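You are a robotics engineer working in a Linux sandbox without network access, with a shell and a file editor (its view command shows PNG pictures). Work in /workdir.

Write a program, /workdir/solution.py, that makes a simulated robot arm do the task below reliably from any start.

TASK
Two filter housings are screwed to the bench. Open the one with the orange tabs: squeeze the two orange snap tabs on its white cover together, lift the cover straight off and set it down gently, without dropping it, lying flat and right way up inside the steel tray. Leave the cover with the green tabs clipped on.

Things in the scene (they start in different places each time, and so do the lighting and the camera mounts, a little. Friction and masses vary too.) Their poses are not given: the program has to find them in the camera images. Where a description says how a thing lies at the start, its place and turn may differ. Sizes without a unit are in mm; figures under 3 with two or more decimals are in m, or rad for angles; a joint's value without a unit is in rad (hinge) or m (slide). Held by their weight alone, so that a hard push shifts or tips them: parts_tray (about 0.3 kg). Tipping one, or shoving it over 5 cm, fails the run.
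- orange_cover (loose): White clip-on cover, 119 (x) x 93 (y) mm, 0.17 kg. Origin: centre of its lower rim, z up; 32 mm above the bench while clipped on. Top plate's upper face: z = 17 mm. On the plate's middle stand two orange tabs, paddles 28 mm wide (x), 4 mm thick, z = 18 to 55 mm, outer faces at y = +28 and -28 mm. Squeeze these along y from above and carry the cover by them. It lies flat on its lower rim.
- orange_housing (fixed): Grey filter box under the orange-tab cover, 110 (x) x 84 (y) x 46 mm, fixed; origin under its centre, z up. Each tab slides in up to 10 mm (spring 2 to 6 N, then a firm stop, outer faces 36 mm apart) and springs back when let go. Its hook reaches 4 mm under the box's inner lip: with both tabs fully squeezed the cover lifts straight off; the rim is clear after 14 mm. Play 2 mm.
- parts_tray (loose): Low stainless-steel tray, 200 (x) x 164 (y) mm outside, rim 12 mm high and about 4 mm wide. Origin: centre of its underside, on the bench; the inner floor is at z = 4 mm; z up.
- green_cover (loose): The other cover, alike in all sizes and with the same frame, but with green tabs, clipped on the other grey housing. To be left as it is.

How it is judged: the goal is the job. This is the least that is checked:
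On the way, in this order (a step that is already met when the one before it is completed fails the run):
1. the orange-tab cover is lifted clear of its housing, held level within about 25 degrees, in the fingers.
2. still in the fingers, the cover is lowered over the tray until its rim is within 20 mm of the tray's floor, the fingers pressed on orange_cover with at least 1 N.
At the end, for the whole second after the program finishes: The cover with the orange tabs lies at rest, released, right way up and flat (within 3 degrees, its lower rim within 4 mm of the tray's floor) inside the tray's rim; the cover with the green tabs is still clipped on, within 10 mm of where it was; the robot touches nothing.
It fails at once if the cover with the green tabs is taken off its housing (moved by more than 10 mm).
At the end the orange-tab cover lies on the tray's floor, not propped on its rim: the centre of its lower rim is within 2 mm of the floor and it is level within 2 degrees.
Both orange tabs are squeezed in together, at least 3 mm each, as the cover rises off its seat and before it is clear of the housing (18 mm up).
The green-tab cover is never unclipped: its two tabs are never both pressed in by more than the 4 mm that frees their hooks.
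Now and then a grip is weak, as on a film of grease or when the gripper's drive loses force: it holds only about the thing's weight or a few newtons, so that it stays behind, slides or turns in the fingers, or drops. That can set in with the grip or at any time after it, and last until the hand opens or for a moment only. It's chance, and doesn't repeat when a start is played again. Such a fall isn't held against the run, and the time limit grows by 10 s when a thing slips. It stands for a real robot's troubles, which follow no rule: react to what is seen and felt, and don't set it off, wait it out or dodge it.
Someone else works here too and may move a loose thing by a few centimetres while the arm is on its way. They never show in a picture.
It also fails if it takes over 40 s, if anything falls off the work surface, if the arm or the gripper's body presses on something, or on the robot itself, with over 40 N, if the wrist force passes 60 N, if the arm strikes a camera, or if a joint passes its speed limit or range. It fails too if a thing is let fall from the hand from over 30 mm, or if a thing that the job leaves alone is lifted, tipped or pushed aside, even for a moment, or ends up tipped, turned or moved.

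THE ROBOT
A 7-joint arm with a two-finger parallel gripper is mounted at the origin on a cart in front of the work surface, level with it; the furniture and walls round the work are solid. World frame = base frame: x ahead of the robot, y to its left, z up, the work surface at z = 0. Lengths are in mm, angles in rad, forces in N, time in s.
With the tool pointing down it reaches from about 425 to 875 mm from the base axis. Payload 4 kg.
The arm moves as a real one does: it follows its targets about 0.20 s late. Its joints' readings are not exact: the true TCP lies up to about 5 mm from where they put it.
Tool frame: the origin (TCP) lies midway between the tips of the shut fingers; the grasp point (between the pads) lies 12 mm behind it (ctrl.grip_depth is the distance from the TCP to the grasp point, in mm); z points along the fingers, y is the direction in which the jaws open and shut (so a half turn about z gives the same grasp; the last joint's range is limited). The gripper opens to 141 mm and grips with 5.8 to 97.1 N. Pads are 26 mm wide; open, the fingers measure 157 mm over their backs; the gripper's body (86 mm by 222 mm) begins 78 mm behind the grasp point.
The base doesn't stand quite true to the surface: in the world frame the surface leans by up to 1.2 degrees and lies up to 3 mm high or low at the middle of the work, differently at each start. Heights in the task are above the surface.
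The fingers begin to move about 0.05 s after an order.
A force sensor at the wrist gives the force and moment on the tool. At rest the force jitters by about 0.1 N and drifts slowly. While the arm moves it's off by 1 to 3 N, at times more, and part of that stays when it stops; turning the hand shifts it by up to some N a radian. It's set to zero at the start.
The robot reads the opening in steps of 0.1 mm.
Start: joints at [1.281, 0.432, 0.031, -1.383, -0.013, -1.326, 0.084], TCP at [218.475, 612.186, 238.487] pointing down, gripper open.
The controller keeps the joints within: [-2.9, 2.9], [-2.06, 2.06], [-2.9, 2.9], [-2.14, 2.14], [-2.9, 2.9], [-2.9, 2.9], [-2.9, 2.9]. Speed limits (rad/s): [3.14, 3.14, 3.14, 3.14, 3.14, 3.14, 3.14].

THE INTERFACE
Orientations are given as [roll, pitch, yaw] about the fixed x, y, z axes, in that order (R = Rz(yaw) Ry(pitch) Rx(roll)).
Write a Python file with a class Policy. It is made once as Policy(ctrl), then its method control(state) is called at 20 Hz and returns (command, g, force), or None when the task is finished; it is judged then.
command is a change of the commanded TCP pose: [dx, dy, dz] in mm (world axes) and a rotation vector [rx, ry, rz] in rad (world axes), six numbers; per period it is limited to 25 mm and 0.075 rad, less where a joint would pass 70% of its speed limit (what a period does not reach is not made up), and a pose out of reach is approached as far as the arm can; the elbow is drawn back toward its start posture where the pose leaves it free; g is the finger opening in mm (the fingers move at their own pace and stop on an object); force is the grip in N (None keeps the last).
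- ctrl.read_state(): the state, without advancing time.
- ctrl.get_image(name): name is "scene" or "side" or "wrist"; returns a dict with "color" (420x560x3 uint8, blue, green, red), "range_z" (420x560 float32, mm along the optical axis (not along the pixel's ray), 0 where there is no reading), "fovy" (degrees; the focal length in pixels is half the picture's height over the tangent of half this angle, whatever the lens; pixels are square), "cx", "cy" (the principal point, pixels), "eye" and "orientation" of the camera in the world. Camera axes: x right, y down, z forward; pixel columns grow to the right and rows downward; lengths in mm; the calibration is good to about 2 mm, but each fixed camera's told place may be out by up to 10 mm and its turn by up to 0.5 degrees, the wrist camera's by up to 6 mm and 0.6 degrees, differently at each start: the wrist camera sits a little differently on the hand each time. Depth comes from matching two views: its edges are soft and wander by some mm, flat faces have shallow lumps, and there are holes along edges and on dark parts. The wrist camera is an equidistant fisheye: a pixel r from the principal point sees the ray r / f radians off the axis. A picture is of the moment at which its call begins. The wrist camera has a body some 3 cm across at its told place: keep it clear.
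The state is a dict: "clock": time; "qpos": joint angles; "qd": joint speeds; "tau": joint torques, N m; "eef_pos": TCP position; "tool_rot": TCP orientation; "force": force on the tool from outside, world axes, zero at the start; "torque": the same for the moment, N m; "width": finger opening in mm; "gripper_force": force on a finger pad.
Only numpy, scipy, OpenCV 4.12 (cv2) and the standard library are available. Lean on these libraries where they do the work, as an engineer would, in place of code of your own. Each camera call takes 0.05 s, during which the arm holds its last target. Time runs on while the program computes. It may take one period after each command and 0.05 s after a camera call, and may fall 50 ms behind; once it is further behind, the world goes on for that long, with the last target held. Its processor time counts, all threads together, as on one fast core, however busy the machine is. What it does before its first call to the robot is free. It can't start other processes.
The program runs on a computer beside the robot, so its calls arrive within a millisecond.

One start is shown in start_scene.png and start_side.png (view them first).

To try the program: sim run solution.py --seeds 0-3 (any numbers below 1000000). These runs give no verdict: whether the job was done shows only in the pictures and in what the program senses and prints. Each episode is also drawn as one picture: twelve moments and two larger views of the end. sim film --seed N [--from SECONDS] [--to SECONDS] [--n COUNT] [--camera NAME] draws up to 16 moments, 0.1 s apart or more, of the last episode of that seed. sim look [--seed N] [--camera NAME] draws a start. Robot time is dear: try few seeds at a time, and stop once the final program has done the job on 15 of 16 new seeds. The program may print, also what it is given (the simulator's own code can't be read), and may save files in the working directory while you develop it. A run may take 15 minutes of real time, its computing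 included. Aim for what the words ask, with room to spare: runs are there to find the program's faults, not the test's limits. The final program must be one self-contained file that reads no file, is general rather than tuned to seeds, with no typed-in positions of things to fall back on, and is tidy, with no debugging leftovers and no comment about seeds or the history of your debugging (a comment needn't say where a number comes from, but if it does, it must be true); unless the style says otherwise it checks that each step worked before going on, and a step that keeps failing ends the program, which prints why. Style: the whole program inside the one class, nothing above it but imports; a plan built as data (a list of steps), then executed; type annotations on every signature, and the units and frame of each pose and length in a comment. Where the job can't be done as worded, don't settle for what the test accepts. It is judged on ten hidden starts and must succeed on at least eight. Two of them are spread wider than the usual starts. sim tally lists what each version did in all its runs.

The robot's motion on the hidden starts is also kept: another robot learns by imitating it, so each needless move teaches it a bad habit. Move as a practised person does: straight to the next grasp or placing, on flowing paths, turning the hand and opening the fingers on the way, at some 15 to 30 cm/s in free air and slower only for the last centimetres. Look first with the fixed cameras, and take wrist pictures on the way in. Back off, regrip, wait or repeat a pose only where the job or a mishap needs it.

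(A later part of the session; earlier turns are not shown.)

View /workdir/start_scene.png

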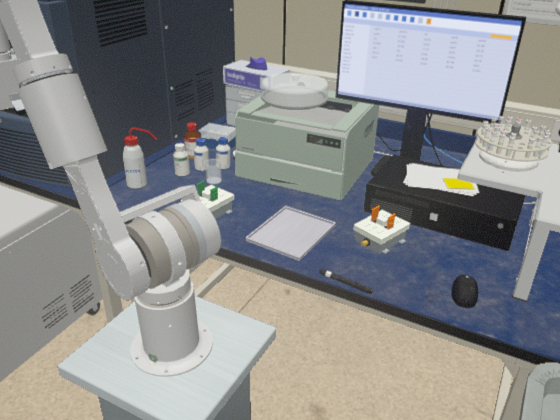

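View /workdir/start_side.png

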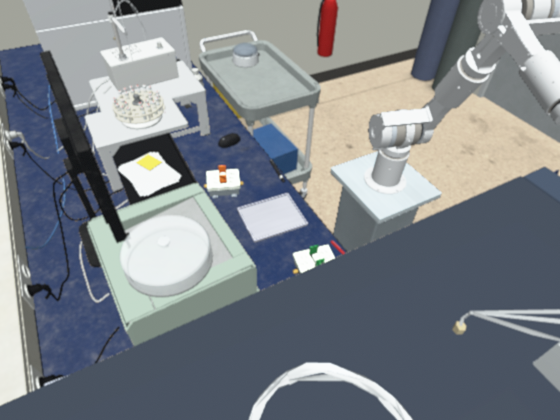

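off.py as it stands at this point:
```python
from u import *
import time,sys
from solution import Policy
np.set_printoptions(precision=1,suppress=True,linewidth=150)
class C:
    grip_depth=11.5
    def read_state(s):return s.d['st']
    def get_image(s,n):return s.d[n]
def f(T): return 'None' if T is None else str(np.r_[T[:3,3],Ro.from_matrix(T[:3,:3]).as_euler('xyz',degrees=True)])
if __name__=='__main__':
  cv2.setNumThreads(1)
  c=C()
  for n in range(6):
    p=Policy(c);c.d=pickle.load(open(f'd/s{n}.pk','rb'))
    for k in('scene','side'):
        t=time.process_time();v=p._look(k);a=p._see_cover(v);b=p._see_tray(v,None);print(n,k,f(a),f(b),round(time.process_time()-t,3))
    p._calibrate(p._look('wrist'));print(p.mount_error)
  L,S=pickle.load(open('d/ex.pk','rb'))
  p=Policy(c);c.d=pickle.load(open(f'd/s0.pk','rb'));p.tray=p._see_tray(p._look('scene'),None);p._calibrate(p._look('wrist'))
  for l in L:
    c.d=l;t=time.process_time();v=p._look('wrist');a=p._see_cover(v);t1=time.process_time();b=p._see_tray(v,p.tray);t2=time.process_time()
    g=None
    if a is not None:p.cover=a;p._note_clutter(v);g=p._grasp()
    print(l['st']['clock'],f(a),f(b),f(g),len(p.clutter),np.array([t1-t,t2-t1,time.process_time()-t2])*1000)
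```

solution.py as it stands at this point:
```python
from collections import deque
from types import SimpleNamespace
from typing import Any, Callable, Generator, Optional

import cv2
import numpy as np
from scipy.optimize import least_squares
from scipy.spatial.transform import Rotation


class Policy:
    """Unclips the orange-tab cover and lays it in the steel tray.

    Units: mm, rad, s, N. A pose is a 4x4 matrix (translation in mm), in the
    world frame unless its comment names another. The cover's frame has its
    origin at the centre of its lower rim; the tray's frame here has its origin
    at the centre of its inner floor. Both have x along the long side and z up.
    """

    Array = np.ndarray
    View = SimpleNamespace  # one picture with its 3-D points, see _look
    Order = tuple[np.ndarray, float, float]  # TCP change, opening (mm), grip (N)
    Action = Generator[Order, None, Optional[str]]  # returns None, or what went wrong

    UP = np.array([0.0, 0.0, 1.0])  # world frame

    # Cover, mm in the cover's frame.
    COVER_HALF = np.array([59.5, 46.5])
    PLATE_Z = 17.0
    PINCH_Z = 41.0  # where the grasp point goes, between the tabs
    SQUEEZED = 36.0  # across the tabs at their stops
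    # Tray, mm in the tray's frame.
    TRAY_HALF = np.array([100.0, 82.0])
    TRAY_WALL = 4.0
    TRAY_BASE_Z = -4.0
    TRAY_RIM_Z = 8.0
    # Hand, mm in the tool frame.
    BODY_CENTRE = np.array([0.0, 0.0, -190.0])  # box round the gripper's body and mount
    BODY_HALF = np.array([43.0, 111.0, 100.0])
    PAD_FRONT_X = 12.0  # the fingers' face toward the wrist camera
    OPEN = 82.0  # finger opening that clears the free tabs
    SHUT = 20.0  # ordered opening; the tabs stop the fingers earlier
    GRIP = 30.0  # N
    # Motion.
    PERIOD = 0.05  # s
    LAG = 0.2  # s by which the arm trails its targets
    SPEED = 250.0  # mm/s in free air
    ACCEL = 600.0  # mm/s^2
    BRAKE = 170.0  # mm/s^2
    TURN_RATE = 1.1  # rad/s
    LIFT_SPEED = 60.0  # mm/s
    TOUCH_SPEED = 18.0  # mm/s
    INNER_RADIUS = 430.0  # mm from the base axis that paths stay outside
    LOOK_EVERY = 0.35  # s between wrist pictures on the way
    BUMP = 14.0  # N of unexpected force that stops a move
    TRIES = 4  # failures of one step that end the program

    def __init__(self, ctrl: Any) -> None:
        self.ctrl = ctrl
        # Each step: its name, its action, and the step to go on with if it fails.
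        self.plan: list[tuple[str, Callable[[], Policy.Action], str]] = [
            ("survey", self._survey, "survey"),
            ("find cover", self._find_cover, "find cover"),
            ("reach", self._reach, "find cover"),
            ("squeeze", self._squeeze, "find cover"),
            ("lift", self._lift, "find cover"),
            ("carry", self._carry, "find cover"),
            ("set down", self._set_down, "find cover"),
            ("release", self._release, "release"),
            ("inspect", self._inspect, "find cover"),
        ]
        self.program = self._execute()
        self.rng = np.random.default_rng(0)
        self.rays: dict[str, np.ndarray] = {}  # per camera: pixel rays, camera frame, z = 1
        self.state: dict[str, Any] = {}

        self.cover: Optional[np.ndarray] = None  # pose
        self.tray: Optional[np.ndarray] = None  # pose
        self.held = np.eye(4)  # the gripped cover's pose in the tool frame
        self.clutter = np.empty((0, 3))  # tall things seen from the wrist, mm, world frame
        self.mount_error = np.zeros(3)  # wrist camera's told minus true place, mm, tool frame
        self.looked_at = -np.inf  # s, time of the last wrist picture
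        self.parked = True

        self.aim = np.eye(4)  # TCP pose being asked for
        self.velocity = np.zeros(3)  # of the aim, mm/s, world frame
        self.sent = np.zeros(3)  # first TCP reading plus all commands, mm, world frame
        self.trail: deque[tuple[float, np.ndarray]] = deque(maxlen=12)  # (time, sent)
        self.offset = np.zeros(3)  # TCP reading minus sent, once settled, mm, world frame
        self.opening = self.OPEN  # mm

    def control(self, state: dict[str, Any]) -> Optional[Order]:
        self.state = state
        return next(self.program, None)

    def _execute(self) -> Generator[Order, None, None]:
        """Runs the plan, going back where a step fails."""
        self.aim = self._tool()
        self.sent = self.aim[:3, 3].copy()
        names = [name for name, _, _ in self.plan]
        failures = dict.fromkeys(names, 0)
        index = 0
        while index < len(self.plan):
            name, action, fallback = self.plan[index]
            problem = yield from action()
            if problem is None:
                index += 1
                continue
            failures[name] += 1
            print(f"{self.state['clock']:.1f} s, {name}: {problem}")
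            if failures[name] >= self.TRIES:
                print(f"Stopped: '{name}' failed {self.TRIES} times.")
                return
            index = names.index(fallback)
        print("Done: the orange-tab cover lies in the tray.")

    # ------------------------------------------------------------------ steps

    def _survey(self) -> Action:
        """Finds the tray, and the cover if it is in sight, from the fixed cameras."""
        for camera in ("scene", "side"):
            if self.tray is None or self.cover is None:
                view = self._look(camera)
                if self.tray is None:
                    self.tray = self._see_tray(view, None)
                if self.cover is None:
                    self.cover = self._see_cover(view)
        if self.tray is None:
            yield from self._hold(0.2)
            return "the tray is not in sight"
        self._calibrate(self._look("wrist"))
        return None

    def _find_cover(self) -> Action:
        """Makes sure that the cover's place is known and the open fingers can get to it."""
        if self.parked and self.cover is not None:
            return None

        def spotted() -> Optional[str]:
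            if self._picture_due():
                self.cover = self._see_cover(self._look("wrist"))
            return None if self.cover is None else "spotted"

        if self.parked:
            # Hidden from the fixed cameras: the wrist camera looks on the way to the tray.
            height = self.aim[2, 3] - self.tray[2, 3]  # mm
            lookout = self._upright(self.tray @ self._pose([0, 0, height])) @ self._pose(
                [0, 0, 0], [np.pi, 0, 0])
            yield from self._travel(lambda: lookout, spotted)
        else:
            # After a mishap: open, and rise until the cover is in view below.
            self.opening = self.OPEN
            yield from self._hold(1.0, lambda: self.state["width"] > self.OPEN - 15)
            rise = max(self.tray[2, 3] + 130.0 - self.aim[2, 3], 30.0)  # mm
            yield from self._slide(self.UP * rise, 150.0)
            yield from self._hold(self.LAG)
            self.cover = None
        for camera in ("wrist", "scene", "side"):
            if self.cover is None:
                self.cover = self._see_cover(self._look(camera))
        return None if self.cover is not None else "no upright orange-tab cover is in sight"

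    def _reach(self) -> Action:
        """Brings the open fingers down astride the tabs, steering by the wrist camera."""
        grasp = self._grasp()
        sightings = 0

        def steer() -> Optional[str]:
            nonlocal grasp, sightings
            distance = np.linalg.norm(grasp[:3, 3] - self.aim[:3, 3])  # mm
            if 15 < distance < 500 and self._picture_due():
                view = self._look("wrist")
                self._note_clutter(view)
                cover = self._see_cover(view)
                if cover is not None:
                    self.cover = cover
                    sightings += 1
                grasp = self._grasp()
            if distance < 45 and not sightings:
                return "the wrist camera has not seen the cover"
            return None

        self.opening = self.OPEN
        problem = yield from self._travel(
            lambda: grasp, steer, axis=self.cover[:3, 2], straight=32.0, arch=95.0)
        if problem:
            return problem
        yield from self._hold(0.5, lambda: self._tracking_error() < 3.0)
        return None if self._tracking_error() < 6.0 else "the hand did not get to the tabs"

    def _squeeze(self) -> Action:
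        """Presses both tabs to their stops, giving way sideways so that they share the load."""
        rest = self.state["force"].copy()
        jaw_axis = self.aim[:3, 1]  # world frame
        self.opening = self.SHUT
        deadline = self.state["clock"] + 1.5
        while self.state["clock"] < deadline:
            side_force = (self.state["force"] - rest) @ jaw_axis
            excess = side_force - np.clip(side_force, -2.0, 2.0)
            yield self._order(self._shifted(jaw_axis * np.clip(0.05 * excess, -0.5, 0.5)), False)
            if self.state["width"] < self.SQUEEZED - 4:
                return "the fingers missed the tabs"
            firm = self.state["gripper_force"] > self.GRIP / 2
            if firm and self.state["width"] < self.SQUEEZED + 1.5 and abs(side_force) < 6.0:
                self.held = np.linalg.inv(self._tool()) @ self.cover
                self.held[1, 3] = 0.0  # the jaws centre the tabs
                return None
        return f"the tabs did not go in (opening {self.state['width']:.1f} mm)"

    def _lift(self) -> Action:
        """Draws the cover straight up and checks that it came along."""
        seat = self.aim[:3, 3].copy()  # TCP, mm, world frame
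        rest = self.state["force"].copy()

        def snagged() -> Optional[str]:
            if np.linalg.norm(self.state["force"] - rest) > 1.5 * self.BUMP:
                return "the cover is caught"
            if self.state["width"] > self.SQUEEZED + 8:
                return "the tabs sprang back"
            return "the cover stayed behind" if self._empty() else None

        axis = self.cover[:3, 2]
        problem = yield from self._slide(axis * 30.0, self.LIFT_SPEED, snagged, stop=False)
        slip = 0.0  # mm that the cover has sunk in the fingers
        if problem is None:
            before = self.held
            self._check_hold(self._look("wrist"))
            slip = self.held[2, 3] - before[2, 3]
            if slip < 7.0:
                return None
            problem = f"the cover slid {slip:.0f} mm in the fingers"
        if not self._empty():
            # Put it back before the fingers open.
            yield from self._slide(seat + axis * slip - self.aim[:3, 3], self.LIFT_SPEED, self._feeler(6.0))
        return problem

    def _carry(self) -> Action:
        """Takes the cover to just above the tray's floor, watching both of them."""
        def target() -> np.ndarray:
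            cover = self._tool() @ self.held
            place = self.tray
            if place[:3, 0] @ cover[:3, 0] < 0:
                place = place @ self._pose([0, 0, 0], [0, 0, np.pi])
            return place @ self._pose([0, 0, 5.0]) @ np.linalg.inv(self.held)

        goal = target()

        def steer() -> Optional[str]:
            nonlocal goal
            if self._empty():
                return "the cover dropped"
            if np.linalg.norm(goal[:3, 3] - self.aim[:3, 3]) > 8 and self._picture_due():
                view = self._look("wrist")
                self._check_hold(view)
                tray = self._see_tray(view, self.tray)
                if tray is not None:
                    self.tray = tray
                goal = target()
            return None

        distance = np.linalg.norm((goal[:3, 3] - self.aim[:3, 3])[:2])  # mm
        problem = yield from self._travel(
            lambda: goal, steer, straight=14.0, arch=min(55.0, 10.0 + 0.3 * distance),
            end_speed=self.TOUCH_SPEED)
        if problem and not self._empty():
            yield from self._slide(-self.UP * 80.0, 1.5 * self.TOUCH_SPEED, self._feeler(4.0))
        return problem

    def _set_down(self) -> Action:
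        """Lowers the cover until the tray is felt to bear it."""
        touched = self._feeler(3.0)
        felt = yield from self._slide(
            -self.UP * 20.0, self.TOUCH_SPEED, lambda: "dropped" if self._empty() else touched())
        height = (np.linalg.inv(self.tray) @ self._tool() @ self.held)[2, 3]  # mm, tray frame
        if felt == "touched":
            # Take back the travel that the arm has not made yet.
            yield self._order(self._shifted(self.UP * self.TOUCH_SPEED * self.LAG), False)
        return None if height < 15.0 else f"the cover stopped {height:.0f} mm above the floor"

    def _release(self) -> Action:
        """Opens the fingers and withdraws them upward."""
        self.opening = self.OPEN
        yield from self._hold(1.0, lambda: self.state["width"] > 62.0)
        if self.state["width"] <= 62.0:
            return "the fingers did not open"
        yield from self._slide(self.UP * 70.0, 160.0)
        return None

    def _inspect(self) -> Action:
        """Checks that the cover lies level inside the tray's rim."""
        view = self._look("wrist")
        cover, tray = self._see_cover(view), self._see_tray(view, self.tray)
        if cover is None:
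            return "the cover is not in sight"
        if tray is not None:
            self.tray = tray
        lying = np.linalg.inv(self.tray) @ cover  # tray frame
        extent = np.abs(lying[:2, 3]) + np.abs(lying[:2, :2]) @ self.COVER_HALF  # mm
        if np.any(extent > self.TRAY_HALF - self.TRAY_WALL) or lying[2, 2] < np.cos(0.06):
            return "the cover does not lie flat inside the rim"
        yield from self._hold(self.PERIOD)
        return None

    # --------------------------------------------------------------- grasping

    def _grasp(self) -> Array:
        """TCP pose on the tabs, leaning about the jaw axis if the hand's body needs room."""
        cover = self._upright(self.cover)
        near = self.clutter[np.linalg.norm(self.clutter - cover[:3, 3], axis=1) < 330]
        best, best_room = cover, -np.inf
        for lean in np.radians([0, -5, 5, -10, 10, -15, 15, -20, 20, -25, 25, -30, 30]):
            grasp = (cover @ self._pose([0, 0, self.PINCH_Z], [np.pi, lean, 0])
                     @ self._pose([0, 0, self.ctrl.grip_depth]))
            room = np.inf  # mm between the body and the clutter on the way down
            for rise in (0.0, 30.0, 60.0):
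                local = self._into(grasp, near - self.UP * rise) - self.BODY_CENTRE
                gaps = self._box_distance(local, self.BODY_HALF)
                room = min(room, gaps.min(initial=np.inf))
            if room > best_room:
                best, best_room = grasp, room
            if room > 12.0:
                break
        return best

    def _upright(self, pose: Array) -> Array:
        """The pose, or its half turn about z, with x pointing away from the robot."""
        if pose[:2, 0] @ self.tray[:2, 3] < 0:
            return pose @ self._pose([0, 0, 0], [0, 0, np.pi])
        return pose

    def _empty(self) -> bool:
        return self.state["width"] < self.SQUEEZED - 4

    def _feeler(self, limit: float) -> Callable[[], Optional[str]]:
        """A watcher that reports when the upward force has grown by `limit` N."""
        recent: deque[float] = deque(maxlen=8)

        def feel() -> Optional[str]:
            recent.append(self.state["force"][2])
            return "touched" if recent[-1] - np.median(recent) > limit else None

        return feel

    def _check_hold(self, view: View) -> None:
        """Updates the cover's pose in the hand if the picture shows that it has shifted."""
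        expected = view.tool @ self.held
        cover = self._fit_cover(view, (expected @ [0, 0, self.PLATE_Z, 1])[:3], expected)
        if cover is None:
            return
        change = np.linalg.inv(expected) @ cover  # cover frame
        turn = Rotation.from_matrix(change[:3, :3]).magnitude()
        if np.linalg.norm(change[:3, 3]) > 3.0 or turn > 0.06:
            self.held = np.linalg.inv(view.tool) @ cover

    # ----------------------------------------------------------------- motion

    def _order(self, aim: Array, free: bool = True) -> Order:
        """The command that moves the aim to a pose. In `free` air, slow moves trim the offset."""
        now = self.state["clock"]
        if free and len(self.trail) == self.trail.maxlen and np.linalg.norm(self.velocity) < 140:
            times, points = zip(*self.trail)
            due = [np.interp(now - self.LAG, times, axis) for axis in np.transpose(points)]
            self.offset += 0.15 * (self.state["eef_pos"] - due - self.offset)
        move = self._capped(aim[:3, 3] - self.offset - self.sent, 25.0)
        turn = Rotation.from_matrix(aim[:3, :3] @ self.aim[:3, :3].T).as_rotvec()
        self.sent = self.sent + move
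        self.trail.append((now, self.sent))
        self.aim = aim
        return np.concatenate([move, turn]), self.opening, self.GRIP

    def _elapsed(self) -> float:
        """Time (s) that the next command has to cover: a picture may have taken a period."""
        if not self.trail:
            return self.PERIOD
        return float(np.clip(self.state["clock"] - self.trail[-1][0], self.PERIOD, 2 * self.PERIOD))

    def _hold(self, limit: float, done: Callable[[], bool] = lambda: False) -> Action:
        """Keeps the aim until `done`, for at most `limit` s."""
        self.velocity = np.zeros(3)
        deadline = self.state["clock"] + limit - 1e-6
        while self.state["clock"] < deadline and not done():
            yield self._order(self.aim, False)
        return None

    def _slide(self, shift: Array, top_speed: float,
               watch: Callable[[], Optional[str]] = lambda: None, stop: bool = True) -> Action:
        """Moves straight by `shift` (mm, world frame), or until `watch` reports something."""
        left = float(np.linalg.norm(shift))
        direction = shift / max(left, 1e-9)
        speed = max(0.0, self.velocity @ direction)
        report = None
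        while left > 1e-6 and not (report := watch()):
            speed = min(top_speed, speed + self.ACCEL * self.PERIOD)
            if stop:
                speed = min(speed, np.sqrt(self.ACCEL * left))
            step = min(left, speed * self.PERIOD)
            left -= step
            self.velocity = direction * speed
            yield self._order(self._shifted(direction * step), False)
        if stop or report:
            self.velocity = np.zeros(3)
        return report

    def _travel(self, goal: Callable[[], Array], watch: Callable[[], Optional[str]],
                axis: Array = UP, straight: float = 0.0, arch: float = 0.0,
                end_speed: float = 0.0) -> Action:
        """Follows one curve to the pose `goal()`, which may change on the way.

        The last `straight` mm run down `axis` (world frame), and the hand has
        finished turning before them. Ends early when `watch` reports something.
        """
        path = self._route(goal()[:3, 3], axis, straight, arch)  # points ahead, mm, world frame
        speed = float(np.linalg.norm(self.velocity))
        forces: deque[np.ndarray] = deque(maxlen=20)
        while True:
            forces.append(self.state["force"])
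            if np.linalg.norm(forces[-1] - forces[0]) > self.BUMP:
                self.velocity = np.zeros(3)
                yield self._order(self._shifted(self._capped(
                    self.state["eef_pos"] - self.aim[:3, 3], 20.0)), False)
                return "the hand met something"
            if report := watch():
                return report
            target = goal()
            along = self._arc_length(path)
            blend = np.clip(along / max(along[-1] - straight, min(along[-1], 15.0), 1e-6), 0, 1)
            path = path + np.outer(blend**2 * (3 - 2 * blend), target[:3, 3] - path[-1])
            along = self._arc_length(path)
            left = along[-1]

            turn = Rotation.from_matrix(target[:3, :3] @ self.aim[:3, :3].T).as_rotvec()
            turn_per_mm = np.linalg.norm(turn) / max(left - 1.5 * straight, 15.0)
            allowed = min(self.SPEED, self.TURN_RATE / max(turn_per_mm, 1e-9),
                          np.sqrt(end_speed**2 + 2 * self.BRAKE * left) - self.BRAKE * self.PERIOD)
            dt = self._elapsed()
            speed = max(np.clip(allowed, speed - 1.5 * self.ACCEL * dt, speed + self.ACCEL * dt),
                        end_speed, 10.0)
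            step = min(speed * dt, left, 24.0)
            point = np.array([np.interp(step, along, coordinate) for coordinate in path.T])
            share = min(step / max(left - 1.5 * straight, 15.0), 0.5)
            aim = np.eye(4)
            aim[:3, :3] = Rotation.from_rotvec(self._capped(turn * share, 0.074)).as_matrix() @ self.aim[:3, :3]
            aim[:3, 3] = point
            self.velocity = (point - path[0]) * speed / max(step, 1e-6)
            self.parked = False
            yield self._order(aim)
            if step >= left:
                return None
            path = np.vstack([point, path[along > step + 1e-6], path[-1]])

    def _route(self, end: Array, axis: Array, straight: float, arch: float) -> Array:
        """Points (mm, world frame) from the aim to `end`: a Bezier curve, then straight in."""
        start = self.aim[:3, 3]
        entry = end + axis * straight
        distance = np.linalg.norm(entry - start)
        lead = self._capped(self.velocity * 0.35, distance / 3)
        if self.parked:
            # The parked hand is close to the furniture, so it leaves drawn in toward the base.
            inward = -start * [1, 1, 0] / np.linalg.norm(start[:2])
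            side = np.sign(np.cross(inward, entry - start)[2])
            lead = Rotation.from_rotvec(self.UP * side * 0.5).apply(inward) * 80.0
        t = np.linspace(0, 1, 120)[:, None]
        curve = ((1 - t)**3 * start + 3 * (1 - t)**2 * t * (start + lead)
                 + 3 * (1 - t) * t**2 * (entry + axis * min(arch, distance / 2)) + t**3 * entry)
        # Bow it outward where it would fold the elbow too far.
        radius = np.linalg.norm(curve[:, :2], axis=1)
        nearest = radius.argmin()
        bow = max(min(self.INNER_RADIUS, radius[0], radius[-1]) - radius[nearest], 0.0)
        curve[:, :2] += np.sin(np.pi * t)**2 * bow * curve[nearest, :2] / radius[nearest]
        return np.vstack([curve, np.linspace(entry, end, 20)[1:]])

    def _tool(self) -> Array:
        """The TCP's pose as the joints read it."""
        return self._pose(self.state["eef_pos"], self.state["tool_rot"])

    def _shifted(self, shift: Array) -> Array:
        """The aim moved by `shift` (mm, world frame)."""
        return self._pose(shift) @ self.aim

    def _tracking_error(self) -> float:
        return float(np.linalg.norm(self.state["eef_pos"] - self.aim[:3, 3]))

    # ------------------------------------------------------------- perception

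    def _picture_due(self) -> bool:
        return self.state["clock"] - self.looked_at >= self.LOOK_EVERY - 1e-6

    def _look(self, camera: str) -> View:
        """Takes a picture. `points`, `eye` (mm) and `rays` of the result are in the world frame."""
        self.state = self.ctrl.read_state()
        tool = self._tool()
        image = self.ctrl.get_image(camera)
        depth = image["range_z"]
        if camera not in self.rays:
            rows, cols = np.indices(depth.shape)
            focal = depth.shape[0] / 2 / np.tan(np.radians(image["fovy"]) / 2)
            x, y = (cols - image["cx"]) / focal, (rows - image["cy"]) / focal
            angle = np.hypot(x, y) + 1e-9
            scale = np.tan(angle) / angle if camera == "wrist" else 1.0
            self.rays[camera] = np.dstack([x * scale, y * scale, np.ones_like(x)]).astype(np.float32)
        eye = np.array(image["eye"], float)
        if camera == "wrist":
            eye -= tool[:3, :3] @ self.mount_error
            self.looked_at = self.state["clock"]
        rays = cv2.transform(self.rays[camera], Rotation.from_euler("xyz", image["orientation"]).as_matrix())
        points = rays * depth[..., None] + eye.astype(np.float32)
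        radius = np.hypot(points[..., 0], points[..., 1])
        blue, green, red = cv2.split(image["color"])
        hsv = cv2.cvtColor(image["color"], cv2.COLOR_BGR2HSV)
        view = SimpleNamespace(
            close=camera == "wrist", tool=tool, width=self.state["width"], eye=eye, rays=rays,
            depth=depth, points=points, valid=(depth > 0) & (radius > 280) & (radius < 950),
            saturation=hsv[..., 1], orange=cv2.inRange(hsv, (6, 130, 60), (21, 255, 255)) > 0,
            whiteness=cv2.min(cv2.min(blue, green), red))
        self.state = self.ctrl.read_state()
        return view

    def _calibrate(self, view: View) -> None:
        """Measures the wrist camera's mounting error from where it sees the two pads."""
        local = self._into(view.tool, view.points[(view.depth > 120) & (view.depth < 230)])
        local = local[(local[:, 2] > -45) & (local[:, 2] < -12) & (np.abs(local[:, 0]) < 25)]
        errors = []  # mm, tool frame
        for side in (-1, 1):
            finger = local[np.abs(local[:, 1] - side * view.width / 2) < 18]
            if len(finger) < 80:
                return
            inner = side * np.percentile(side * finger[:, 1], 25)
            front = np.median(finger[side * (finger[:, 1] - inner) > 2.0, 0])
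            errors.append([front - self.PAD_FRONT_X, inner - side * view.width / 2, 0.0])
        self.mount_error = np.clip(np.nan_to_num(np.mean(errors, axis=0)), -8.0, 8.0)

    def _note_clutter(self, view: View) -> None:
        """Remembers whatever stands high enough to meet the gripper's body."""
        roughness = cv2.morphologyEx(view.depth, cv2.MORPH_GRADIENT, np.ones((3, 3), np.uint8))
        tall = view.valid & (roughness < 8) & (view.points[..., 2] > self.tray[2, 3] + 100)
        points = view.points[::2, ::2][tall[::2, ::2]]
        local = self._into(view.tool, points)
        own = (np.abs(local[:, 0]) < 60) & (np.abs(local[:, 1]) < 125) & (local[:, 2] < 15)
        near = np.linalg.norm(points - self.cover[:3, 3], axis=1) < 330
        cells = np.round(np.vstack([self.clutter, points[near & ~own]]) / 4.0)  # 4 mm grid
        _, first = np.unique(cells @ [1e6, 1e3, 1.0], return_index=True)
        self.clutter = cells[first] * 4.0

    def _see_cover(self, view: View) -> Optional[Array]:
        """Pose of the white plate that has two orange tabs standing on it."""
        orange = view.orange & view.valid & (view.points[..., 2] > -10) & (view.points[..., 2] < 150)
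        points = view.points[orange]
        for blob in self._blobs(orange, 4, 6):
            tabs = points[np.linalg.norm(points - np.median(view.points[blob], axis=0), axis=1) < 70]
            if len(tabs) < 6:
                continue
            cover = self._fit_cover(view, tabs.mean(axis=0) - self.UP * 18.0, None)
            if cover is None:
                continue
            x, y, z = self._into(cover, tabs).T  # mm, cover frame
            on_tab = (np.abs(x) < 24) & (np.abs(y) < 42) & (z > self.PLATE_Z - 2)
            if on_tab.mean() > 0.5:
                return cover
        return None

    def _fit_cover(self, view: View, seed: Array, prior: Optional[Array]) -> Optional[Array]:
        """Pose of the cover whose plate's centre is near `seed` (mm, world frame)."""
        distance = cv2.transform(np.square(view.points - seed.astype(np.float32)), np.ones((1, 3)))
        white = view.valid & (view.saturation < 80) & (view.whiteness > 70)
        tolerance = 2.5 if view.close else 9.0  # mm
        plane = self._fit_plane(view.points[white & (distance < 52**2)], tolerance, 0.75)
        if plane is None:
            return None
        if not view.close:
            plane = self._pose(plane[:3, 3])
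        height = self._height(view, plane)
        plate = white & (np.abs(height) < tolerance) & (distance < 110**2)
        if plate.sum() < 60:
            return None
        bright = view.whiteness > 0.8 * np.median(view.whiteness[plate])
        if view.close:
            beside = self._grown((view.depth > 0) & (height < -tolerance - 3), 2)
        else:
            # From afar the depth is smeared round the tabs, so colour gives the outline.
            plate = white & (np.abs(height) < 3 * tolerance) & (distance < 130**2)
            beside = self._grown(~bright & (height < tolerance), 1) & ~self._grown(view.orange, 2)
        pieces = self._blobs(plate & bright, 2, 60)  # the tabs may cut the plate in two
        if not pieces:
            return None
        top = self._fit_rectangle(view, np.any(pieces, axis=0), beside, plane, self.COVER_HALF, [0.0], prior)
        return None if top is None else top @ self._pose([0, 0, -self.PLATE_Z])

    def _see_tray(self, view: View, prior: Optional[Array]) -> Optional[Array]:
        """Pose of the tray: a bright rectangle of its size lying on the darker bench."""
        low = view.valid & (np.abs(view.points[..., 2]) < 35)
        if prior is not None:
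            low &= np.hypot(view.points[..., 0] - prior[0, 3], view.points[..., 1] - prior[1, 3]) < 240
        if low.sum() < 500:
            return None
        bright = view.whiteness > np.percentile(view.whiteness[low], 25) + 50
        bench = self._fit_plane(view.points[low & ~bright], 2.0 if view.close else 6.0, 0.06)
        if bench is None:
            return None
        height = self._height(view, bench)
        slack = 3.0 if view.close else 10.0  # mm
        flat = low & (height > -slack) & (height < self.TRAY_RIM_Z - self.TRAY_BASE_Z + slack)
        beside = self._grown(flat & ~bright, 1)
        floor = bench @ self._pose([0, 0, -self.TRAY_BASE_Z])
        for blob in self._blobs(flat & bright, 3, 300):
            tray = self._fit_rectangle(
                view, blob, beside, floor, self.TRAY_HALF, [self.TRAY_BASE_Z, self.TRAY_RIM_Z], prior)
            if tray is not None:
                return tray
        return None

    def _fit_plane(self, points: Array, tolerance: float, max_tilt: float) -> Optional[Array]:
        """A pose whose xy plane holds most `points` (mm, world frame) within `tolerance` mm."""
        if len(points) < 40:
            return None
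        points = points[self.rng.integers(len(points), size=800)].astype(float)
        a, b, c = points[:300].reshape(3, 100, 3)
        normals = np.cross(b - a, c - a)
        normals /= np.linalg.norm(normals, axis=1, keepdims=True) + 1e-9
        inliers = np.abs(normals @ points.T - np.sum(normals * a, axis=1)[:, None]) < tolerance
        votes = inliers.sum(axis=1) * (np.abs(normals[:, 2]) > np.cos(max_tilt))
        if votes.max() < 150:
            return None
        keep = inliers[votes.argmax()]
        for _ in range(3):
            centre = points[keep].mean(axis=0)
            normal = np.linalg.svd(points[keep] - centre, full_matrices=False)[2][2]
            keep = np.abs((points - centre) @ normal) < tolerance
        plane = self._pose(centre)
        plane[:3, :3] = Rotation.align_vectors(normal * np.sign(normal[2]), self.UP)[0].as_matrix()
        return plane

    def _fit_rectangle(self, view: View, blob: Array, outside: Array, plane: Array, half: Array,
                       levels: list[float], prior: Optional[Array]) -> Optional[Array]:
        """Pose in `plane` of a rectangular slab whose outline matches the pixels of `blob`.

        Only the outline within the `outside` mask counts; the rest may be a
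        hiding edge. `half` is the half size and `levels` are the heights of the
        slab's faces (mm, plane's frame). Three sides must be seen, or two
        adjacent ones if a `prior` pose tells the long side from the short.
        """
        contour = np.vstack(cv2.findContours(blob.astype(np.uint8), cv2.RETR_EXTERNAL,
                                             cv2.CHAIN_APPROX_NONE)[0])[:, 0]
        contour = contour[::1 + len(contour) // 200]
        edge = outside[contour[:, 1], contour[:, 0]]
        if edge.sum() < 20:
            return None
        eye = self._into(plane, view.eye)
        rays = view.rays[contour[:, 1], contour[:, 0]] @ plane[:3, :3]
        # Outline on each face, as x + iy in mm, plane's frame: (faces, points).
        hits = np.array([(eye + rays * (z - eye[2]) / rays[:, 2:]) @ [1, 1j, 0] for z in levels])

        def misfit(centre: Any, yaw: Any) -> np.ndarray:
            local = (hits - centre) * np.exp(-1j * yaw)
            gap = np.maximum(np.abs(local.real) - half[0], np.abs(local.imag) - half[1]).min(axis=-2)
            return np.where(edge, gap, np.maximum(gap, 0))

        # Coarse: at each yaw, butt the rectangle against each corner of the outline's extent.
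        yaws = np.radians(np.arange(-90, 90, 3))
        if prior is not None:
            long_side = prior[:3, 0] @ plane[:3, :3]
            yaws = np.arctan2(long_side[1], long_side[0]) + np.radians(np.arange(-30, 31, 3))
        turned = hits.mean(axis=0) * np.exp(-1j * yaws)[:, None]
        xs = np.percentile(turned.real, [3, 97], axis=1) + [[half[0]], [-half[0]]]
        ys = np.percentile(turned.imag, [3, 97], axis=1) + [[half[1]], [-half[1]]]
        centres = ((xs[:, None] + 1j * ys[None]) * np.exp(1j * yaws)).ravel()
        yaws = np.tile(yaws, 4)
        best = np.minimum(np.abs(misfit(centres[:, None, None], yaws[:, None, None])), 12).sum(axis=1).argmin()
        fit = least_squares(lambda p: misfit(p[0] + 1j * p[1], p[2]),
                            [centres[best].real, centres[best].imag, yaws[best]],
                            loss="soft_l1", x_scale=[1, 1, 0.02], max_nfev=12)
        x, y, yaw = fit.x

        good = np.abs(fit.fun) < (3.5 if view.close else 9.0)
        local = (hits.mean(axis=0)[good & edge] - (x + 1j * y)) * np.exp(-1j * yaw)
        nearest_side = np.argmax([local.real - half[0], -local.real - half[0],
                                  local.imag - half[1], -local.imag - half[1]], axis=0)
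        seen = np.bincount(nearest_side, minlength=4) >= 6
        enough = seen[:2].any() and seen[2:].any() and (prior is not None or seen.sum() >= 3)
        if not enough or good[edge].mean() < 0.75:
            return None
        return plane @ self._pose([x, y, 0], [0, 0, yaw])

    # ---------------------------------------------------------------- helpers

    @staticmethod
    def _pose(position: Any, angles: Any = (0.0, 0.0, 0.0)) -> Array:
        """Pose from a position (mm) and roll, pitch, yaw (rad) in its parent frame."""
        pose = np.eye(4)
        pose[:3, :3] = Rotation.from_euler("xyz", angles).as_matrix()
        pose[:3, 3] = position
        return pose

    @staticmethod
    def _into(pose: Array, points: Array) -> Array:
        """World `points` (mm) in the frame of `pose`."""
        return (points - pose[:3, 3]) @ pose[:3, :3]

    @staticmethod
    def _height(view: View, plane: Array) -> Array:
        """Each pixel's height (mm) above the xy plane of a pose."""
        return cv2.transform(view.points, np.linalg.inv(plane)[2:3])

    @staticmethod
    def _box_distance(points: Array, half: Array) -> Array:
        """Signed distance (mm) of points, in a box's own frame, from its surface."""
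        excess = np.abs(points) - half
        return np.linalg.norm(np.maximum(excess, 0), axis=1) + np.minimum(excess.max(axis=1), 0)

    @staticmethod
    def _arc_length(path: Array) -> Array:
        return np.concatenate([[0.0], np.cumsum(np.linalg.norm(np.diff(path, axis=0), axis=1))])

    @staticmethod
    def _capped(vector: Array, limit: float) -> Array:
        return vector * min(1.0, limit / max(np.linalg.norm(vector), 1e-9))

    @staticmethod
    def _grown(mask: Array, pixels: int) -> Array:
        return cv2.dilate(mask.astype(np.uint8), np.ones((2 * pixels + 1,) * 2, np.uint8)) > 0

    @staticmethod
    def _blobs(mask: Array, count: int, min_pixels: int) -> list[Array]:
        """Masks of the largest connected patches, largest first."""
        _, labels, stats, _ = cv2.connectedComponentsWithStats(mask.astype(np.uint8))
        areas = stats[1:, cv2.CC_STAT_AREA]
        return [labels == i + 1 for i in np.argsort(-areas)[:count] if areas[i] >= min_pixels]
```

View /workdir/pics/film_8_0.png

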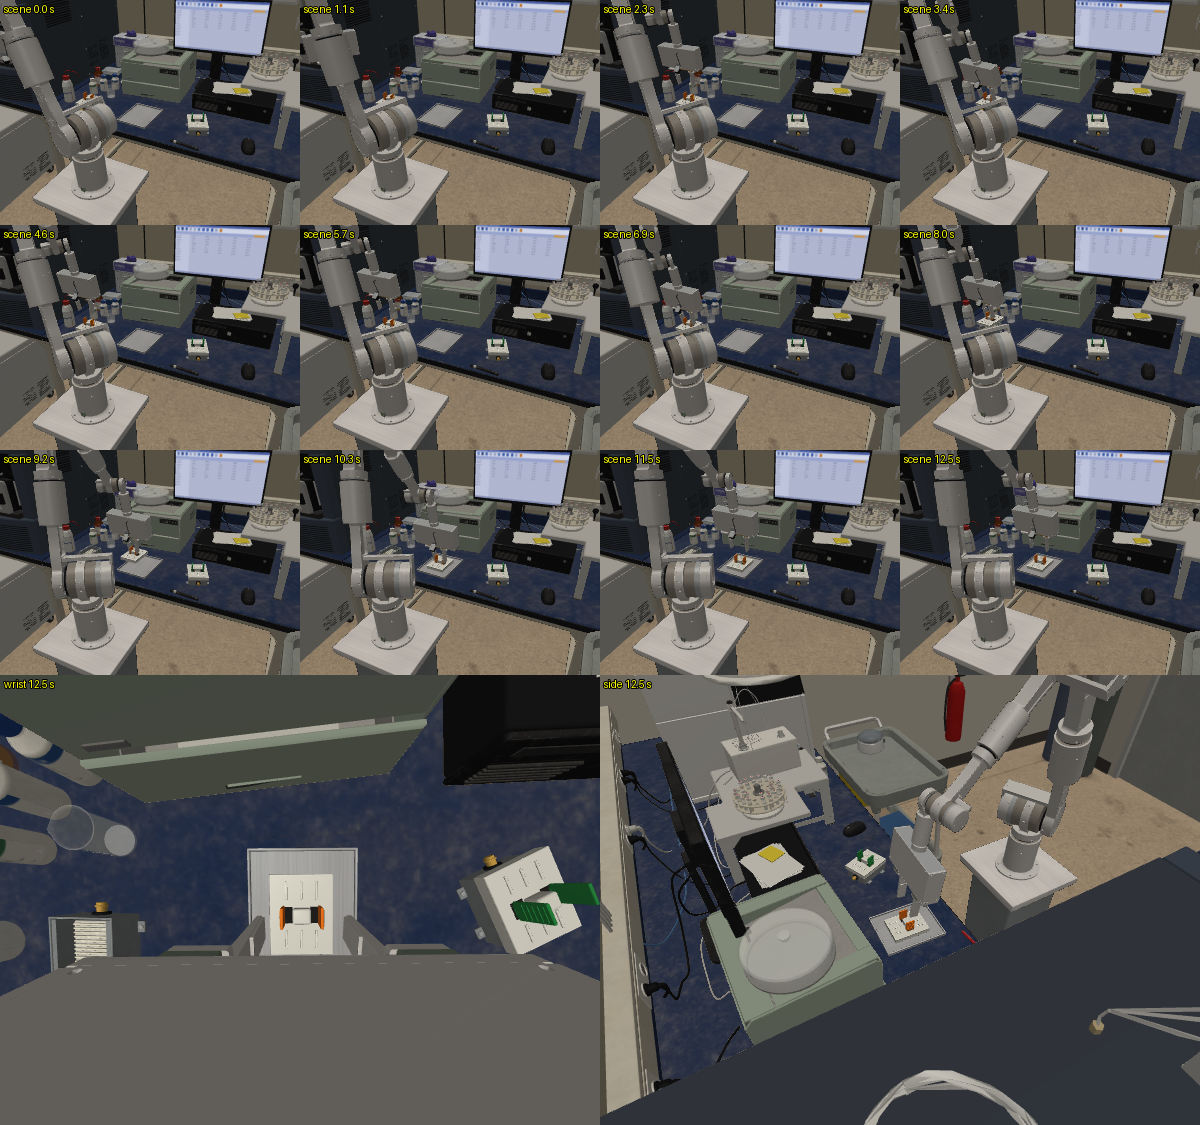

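```bash
cd /workdir; cat > lag.py <<'E'
from off import *
from scipy.optimize import least_squares
from scipy.signal import lfilter
L,I,m=pickle.load(open(f'd/r{sys.argv[1]}.pk','rb'));L=[l for l in L if l['cmd'] is not None]
# time at which each command left: the next state's clock less a period
t=np.array([l['clock'] for l in L]);y=np.array([l['eef_pos'] for l in L]);c=y[0]+np.cumsum([l['cmd'][0][:3] for l in L],0)
tc=np.r_[t[1:]-.05,t[-1]];T=np.arange(-1,t[-1],.005)
u=np.vstack([y[0],c])[np.searchsorted(tc,T+1e-6)]-y[0]
def mod(p):
    a=np.exp(-.005/p[1]);v=lfilter([1-a],[1,-a],u,axis=0)
    return np.array([np.interp(t-p[0],T,v[:,k]) for k in range(3)]).T+y[0]
r=least_squares(lambda p:(mod(p)+p[2:]-y)[t>.8].ravel(),[.15,.08,0,0,0]);print(r.x.round(3).tolist(),r.fun.std(),np.array([218.475,612.186,238.487])-y[0])
e=y-mod(r.x)
for i in range(0,len(t),6):print(round(t[i],2),L[i]['step'],e[i])
E
python3 lag.py 59392
```

```text
[0.142, 0.079, 5.154, -3.167, 0.905] 1.5423569583613315 [ 4.7 -2.6  0.4]
0.0 find cover [0. 0. 0.]
0.45 find cover [ 2.6 -1.   2. ]
0.8 find cover [ 5.9 -2.9  1.6]
1.15 reach [ 6.2 -2.6  1.9]
1.5 reach [ 6.1 -1.9  1.8]
1.85 reach [ 4.  -5.2  0.7]
2.2 reach [ 8.  -4.6  2.6]
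2.55 reach [ 4.9 -4.1  2.9]
2.9 reach [ 6.8 -5.7  1.9]
3.2 reach [ 3.6 -1.3  1. ]
3.5 reach [ 3.5 -2.1 -1.5]
3.8 find cover [ 4.8 -2.6  0.1]
4.1 find cover [ 3.9 -3.7  0.8]
4.4 find cover [ 4.8 -2.5  0.3]
4.75 reach [ 4.5 -2.7 -0.1]
5.05 find cover [ 5.6 -1.4  2.9]
5.35 find cover [ 3.1 -4.4 -2.7]
5.7 reach [ 4.4 -2.8 -0.5]
6.05 reach [ 5.1 -3.7  1.4]
6.35 reach [4.4 1.2 2. ]
6.65 reach [ 5.  -2.   1.3]
6.95 squeeze [ 5.2 -3.2  1. ]
7.25 lift [ 6.3 -2.   1.4]
7.55 lift [ 3.2 -3.9 -3.3]
7.9 carry [ 4.2 -4.8  0.7]
8.25 carry [ 5.8 -5.6  1.2]
8.6 carry [ 6.8 -6.7  1.1]
8.95 carry [ 6.7 -8.1  1. ]
9.3 carry [ 6.7 -5.8  3.5]
9.65 carry [ 5.9 -6.4  1.9]
9.95 set down [ 4.6 -1.6  1. ]
10.25 release [ 6.  -0.3  1.6]
10.55 release [ 4.3 -0.9 -0.2]
10.85 release [ 3.1 -3.  -0.2]
11.15 inspect [ 4.3 -2.8 -0.7]
```

```bash
cd /workdir; cat > ed.py <<'E'
s=open('solution.py').read()
def R(a,b):
    global s
    assert s.count(a)==1,(s.count(a),a)
    s=s.replace(a,b)
def B(a,b,new):
    global s
    i=s.index(a);j=s.index(b,i);s=s[:i]+new+s[j:]
def save(): open('solution.py','w').write(s);open('dbg.py','w').write(s+open('wrap.txt').read())
E
sed -i 's/off=s.offset.copy()/off=s.aim[:3,3]-st["eef_pos"]/' wrap.txt
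python3 - <<'E'
from ed import *
R("    PERIOD = 0.05  # s\n","    HOME = np.array([218.475, 612.186, 238.487])  # the arm's first TCP target, mm, world frame\n    PERIOD = 0.05  # s\n")
R("SHUT = 20.0","SHUT = 15.0")
R("TOUCH_SPEED = 18.0","TOUCH_SPEED = 14.0")
B("        self.sent = np.zeros(3)","        self.opening = self.OPEN  # mm",'''        self.ordered_at = 0.0  # s, time of the last command
''')
R("        self.cover: Optional[np.ndarray] = None  # pose\n","        self.cover: Optional[np.ndarray] = None  # pose\n        self.cover_exact = False  # whether that pose comes from the wrist camera\n")
R('''        self.sent = self.aim[:3, 3].copy()
''','''        if np.linalg.norm(self.aim[:3, 3] - self.HOME) < 12.0:
            self.aim[:3, 3] = self.HOME  # commands add to the target, not to the reading
''')
R('''                    self.cover = self._see_cover(view)
        if self.tray is None:
            yield from self._hold(0.2)
            return "the tray is not in sight"
        self._calibrate(self._look("wrist"))
''','''                    self._spot_cover(view)
        if self.tray is None:
            yield from self._hold(0.2)
            return "the tray is not in sight"
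        self._calibrate(self._look("wrist"))
''')
B("    def _find_cover","    def _squeeze",'''    def _find_cover(self) -> Action:
        """Makes sure that the cover's place is known and the open fingers can get to it."""
        def spotted() -> Optional[str]:
            return "spotted" if self._picture_due() and self._spot_cover(self._look("wrist")) else None

        if self.cover is None:
            # Hidden from the fixed cameras: swing halfway round to the tray, looking from the wrist.
            here, tray = self.aim[:2, 3], self.tray[:2, 3]  # mm, world frame
            radius = (np.linalg.norm(here) + np.linalg.norm(tray)) / 2
            x, y = (here + tray) * radius / np.linalg.norm(here + tray)
            lookout = self._pose([x, y, self.aim[2, 3]], [np.pi, 0, np.arctan2(tray[1], tray[0])])
            if (yield from self._travel(lambda: lookout, spotted)) == "spotted":
                return None
        elif self.parked:
            return None
        else:
            # After a mishap: open, and rise until the cover is in view below.
            self.opening = self.OPEN
            yield from self._hold(1.0, lambda: self.state["width"] > self.FREE + 6)
            rise = max(self.tray[2, 3] + 135.0 - self.aim[2, 3], 30.0)  # mm
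            yield from self._slide(self.UP * rise, 160.0)
            yield from self._hold(self.LAG)
        if any(self._spot_cover(self._look(camera)) for camera in ("wrist", "scene", "side")):
            return None
        return "no upright orange-tab cover is in sight"

    def _reach(self) -> Action:
        """Brings the open fingers down astride the tabs, steering by the wrist camera."""
        grasp = self._grasp()

        def steer() -> Optional[str]:
            nonlocal grasp
            distance = np.linalg.norm(grasp[:3, 3] - self.aim[:3, 3])  # mm
            if 12 < distance < 450 and self._picture_due():
                view = self._look("wrist")
                self._spot_cover(view)
                self._note_clutter(view)
                grasp = self._grasp()
            if distance < 40 and not self.cover_exact:
                return "the wrist camera has not seen the cover"
            return None

        problem = yield from self._travel(
            lambda: grasp, steer, axis=self.cover[:3, 2], straight=32.0, arch=95.0)
        if problem:
            return problem
        yield from self._hold(0.8, lambda: self._tracking_error() < 4.0)
        return None if self._tracking_error() < 8.0 else "the hand did not get to the tabs"

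''')
R("    SQUEEZED = 36.0","    FREE = 56.0  # across the tabs when let go\n    SQUEEZED = 36.0")
R('''            if self.state["width"] < self.SQUEEZED - 4:
''','''            if self._empty():
''')
R('''        return self.state["width"] < self.SQUEEZED - 4
''','''        return self.state["width"] < self.SQUEEZED - 7
''')
R('''lambda: self.state["width"] > 62.0)
        if self.state["width"] <= 62.0:''','''lambda: self.state["width"] > self.FREE)
        if self.state["width"] <= self.FREE:''')
B("        def target() -> np.ndarray:","        goal = target()\n\n",'''        def target() -> np.ndarray:
            return self._place() @ self._pose([0, 0, 3.0]) @ np.linalg.inv(self.held)

''')
B("    def _grasp","    def _empty",'''    def _grasp(self) -> Array:
        """TCP pose on the tabs, leaning about the jaw axis if the hand's body needs room."""
        # Cover poses at which the hand comes lowest: on the seat, just above it, in the tray.
        stations = [self._pose(self.UP * rise) @ self.cover for rise in (0.0, 40.0)] + [self._place()]
        nearby = [self._into(pose, self.clutter) for pose in stations]  # mm, cover frame
        nearby = np.vstack([points[np.linalg.norm(points[:, :2], axis=1) < 220] for points in nearby])
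        best, best_room = np.eye(4), -np.inf
        for lean in np.radians([0, -5, 5, -10, 10, -15, 15, -20, 20, -25, 25, -30, 30]):
            hand = (self._pose([0, 0, self.PINCH_Z], [np.pi, lean, 0])
                    @ self._pose([0, 0, self.ctrl.grip_depth]))  # TCP, cover frame
            gaps = self._box_distance(self._into(hand, nearby) - self.BODY_CENTRE, self.BODY_HALF)
            room = gaps.min(initial=100.0)  # mm
            if room > best_room + 1.0:
                best, best_room = hand, room
            if room > 12.0:
                break
        return self.cover @ best

    def _place(self) -> Array:
        """The cover's pose when it lies in the middle of the tray, x pointing away from the robot."""
        return self._facing(self.tray, self.tray[:2, 3])

    def _facing(self, pose: Array, heading: Array) -> Array:
        """The pose or its half turn about z, whichever has x nearer `heading` (world x, y)."""
        return pose if pose[:2, 0] @ heading >= 0 else pose @ self._pose([0, 0, 0], [0, 0, np.pi])

''')
B("    def _order","    def _hold",'''    def _order(self, aim: Array) -> Order:
        """The command that moves the aim to a new pose."""
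        move = aim[:3, 3] - self.aim[:3, 3]
        turn = Rotation.from_matrix(aim[:3, :3] @ self.aim[:3, :3].T).as_rotvec()
        self.aim, self.ordered_at = aim, self.state["clock"]
        return np.concatenate([move, turn]), self.opening, self.GRIP

''')
import ed
ed.s=ed.s.replace("), False)",")").replace("self._order(self.aim, False)","self._order(self.aim)")
ed.s=ed.s.replace("self._order(self._shifted(jaw_axis * np.clip(0.05 * excess, -0.5, 0.5))\n","self._order(self._shifted(jaw_axis * np.clip(0.05 * excess, -0.5, 0.5)))\n")
R("            dt = self._elapsed()\n","            # A picture takes a period of its own, which the next command makes up.\n            dt = np.clip(self.state[\"clock\"] - self.ordered_at, self.PERIOD, 2 * self.PERIOD)\n")
R("self.velocity * 0.35","self.velocity * 0.45")
R(".apply(inward) * 80.0",".apply(inward) * 100.0")
R('''        near = np.linalg.norm(points - self.cover[:3, 3], axis=1) < 330
''','''        near = np.minimum(*(np.linalg.norm(points[:, :2] - pose[:2, 3], axis=1)
                            for pose in (self.cover, self.tray))) < 240
''')
R('''    def _see_cover(self''','''    def _spot_cover(self, view: View) -> bool:
        """Takes the cover's pose from the picture, if it shows there."""
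        cover = self._see_cover(view)
        if cover is None:
            return False
        # Of its two like half turns, keep to the one chosen before, or else face away from the robot.
        heading = cover[:2, 3] / np.linalg.norm(cover[:2, 3]) + [1.0, 0.0]
        if self.cover is not None:
            heading = heading + self.cover[:2, 0]
        self.cover, self.cover_exact = self._facing(cover, heading), view.close
        return True

    def _see_cover(self''')
save()
E
grep -n "_order(" solution.py; python3 -m py_compile solution.py
```

```text
194:            yield self._order(self._shifted(jaw_axis * np.clip(0.05 * excess, -0.5, 0.5)))
267:            yield self._order(self._shifted(self.UP * self.TOUCH_SPEED * self.LAG)
348:    def _order(self, aim: Array) -> Order:
360:            yield self._order(self.aim)
377:            yield self._order(self._shifted(direction * step)
397:                yield self._order(self._shifted(self._capped(
425:            yield self._order(aim)
  File "solution.py", line 268
    return None if height < 15.0 else f"the cover stopped {height:.0f} mm above the floor"
    ^^^^^^
SyntaxError: invalid syntax
```

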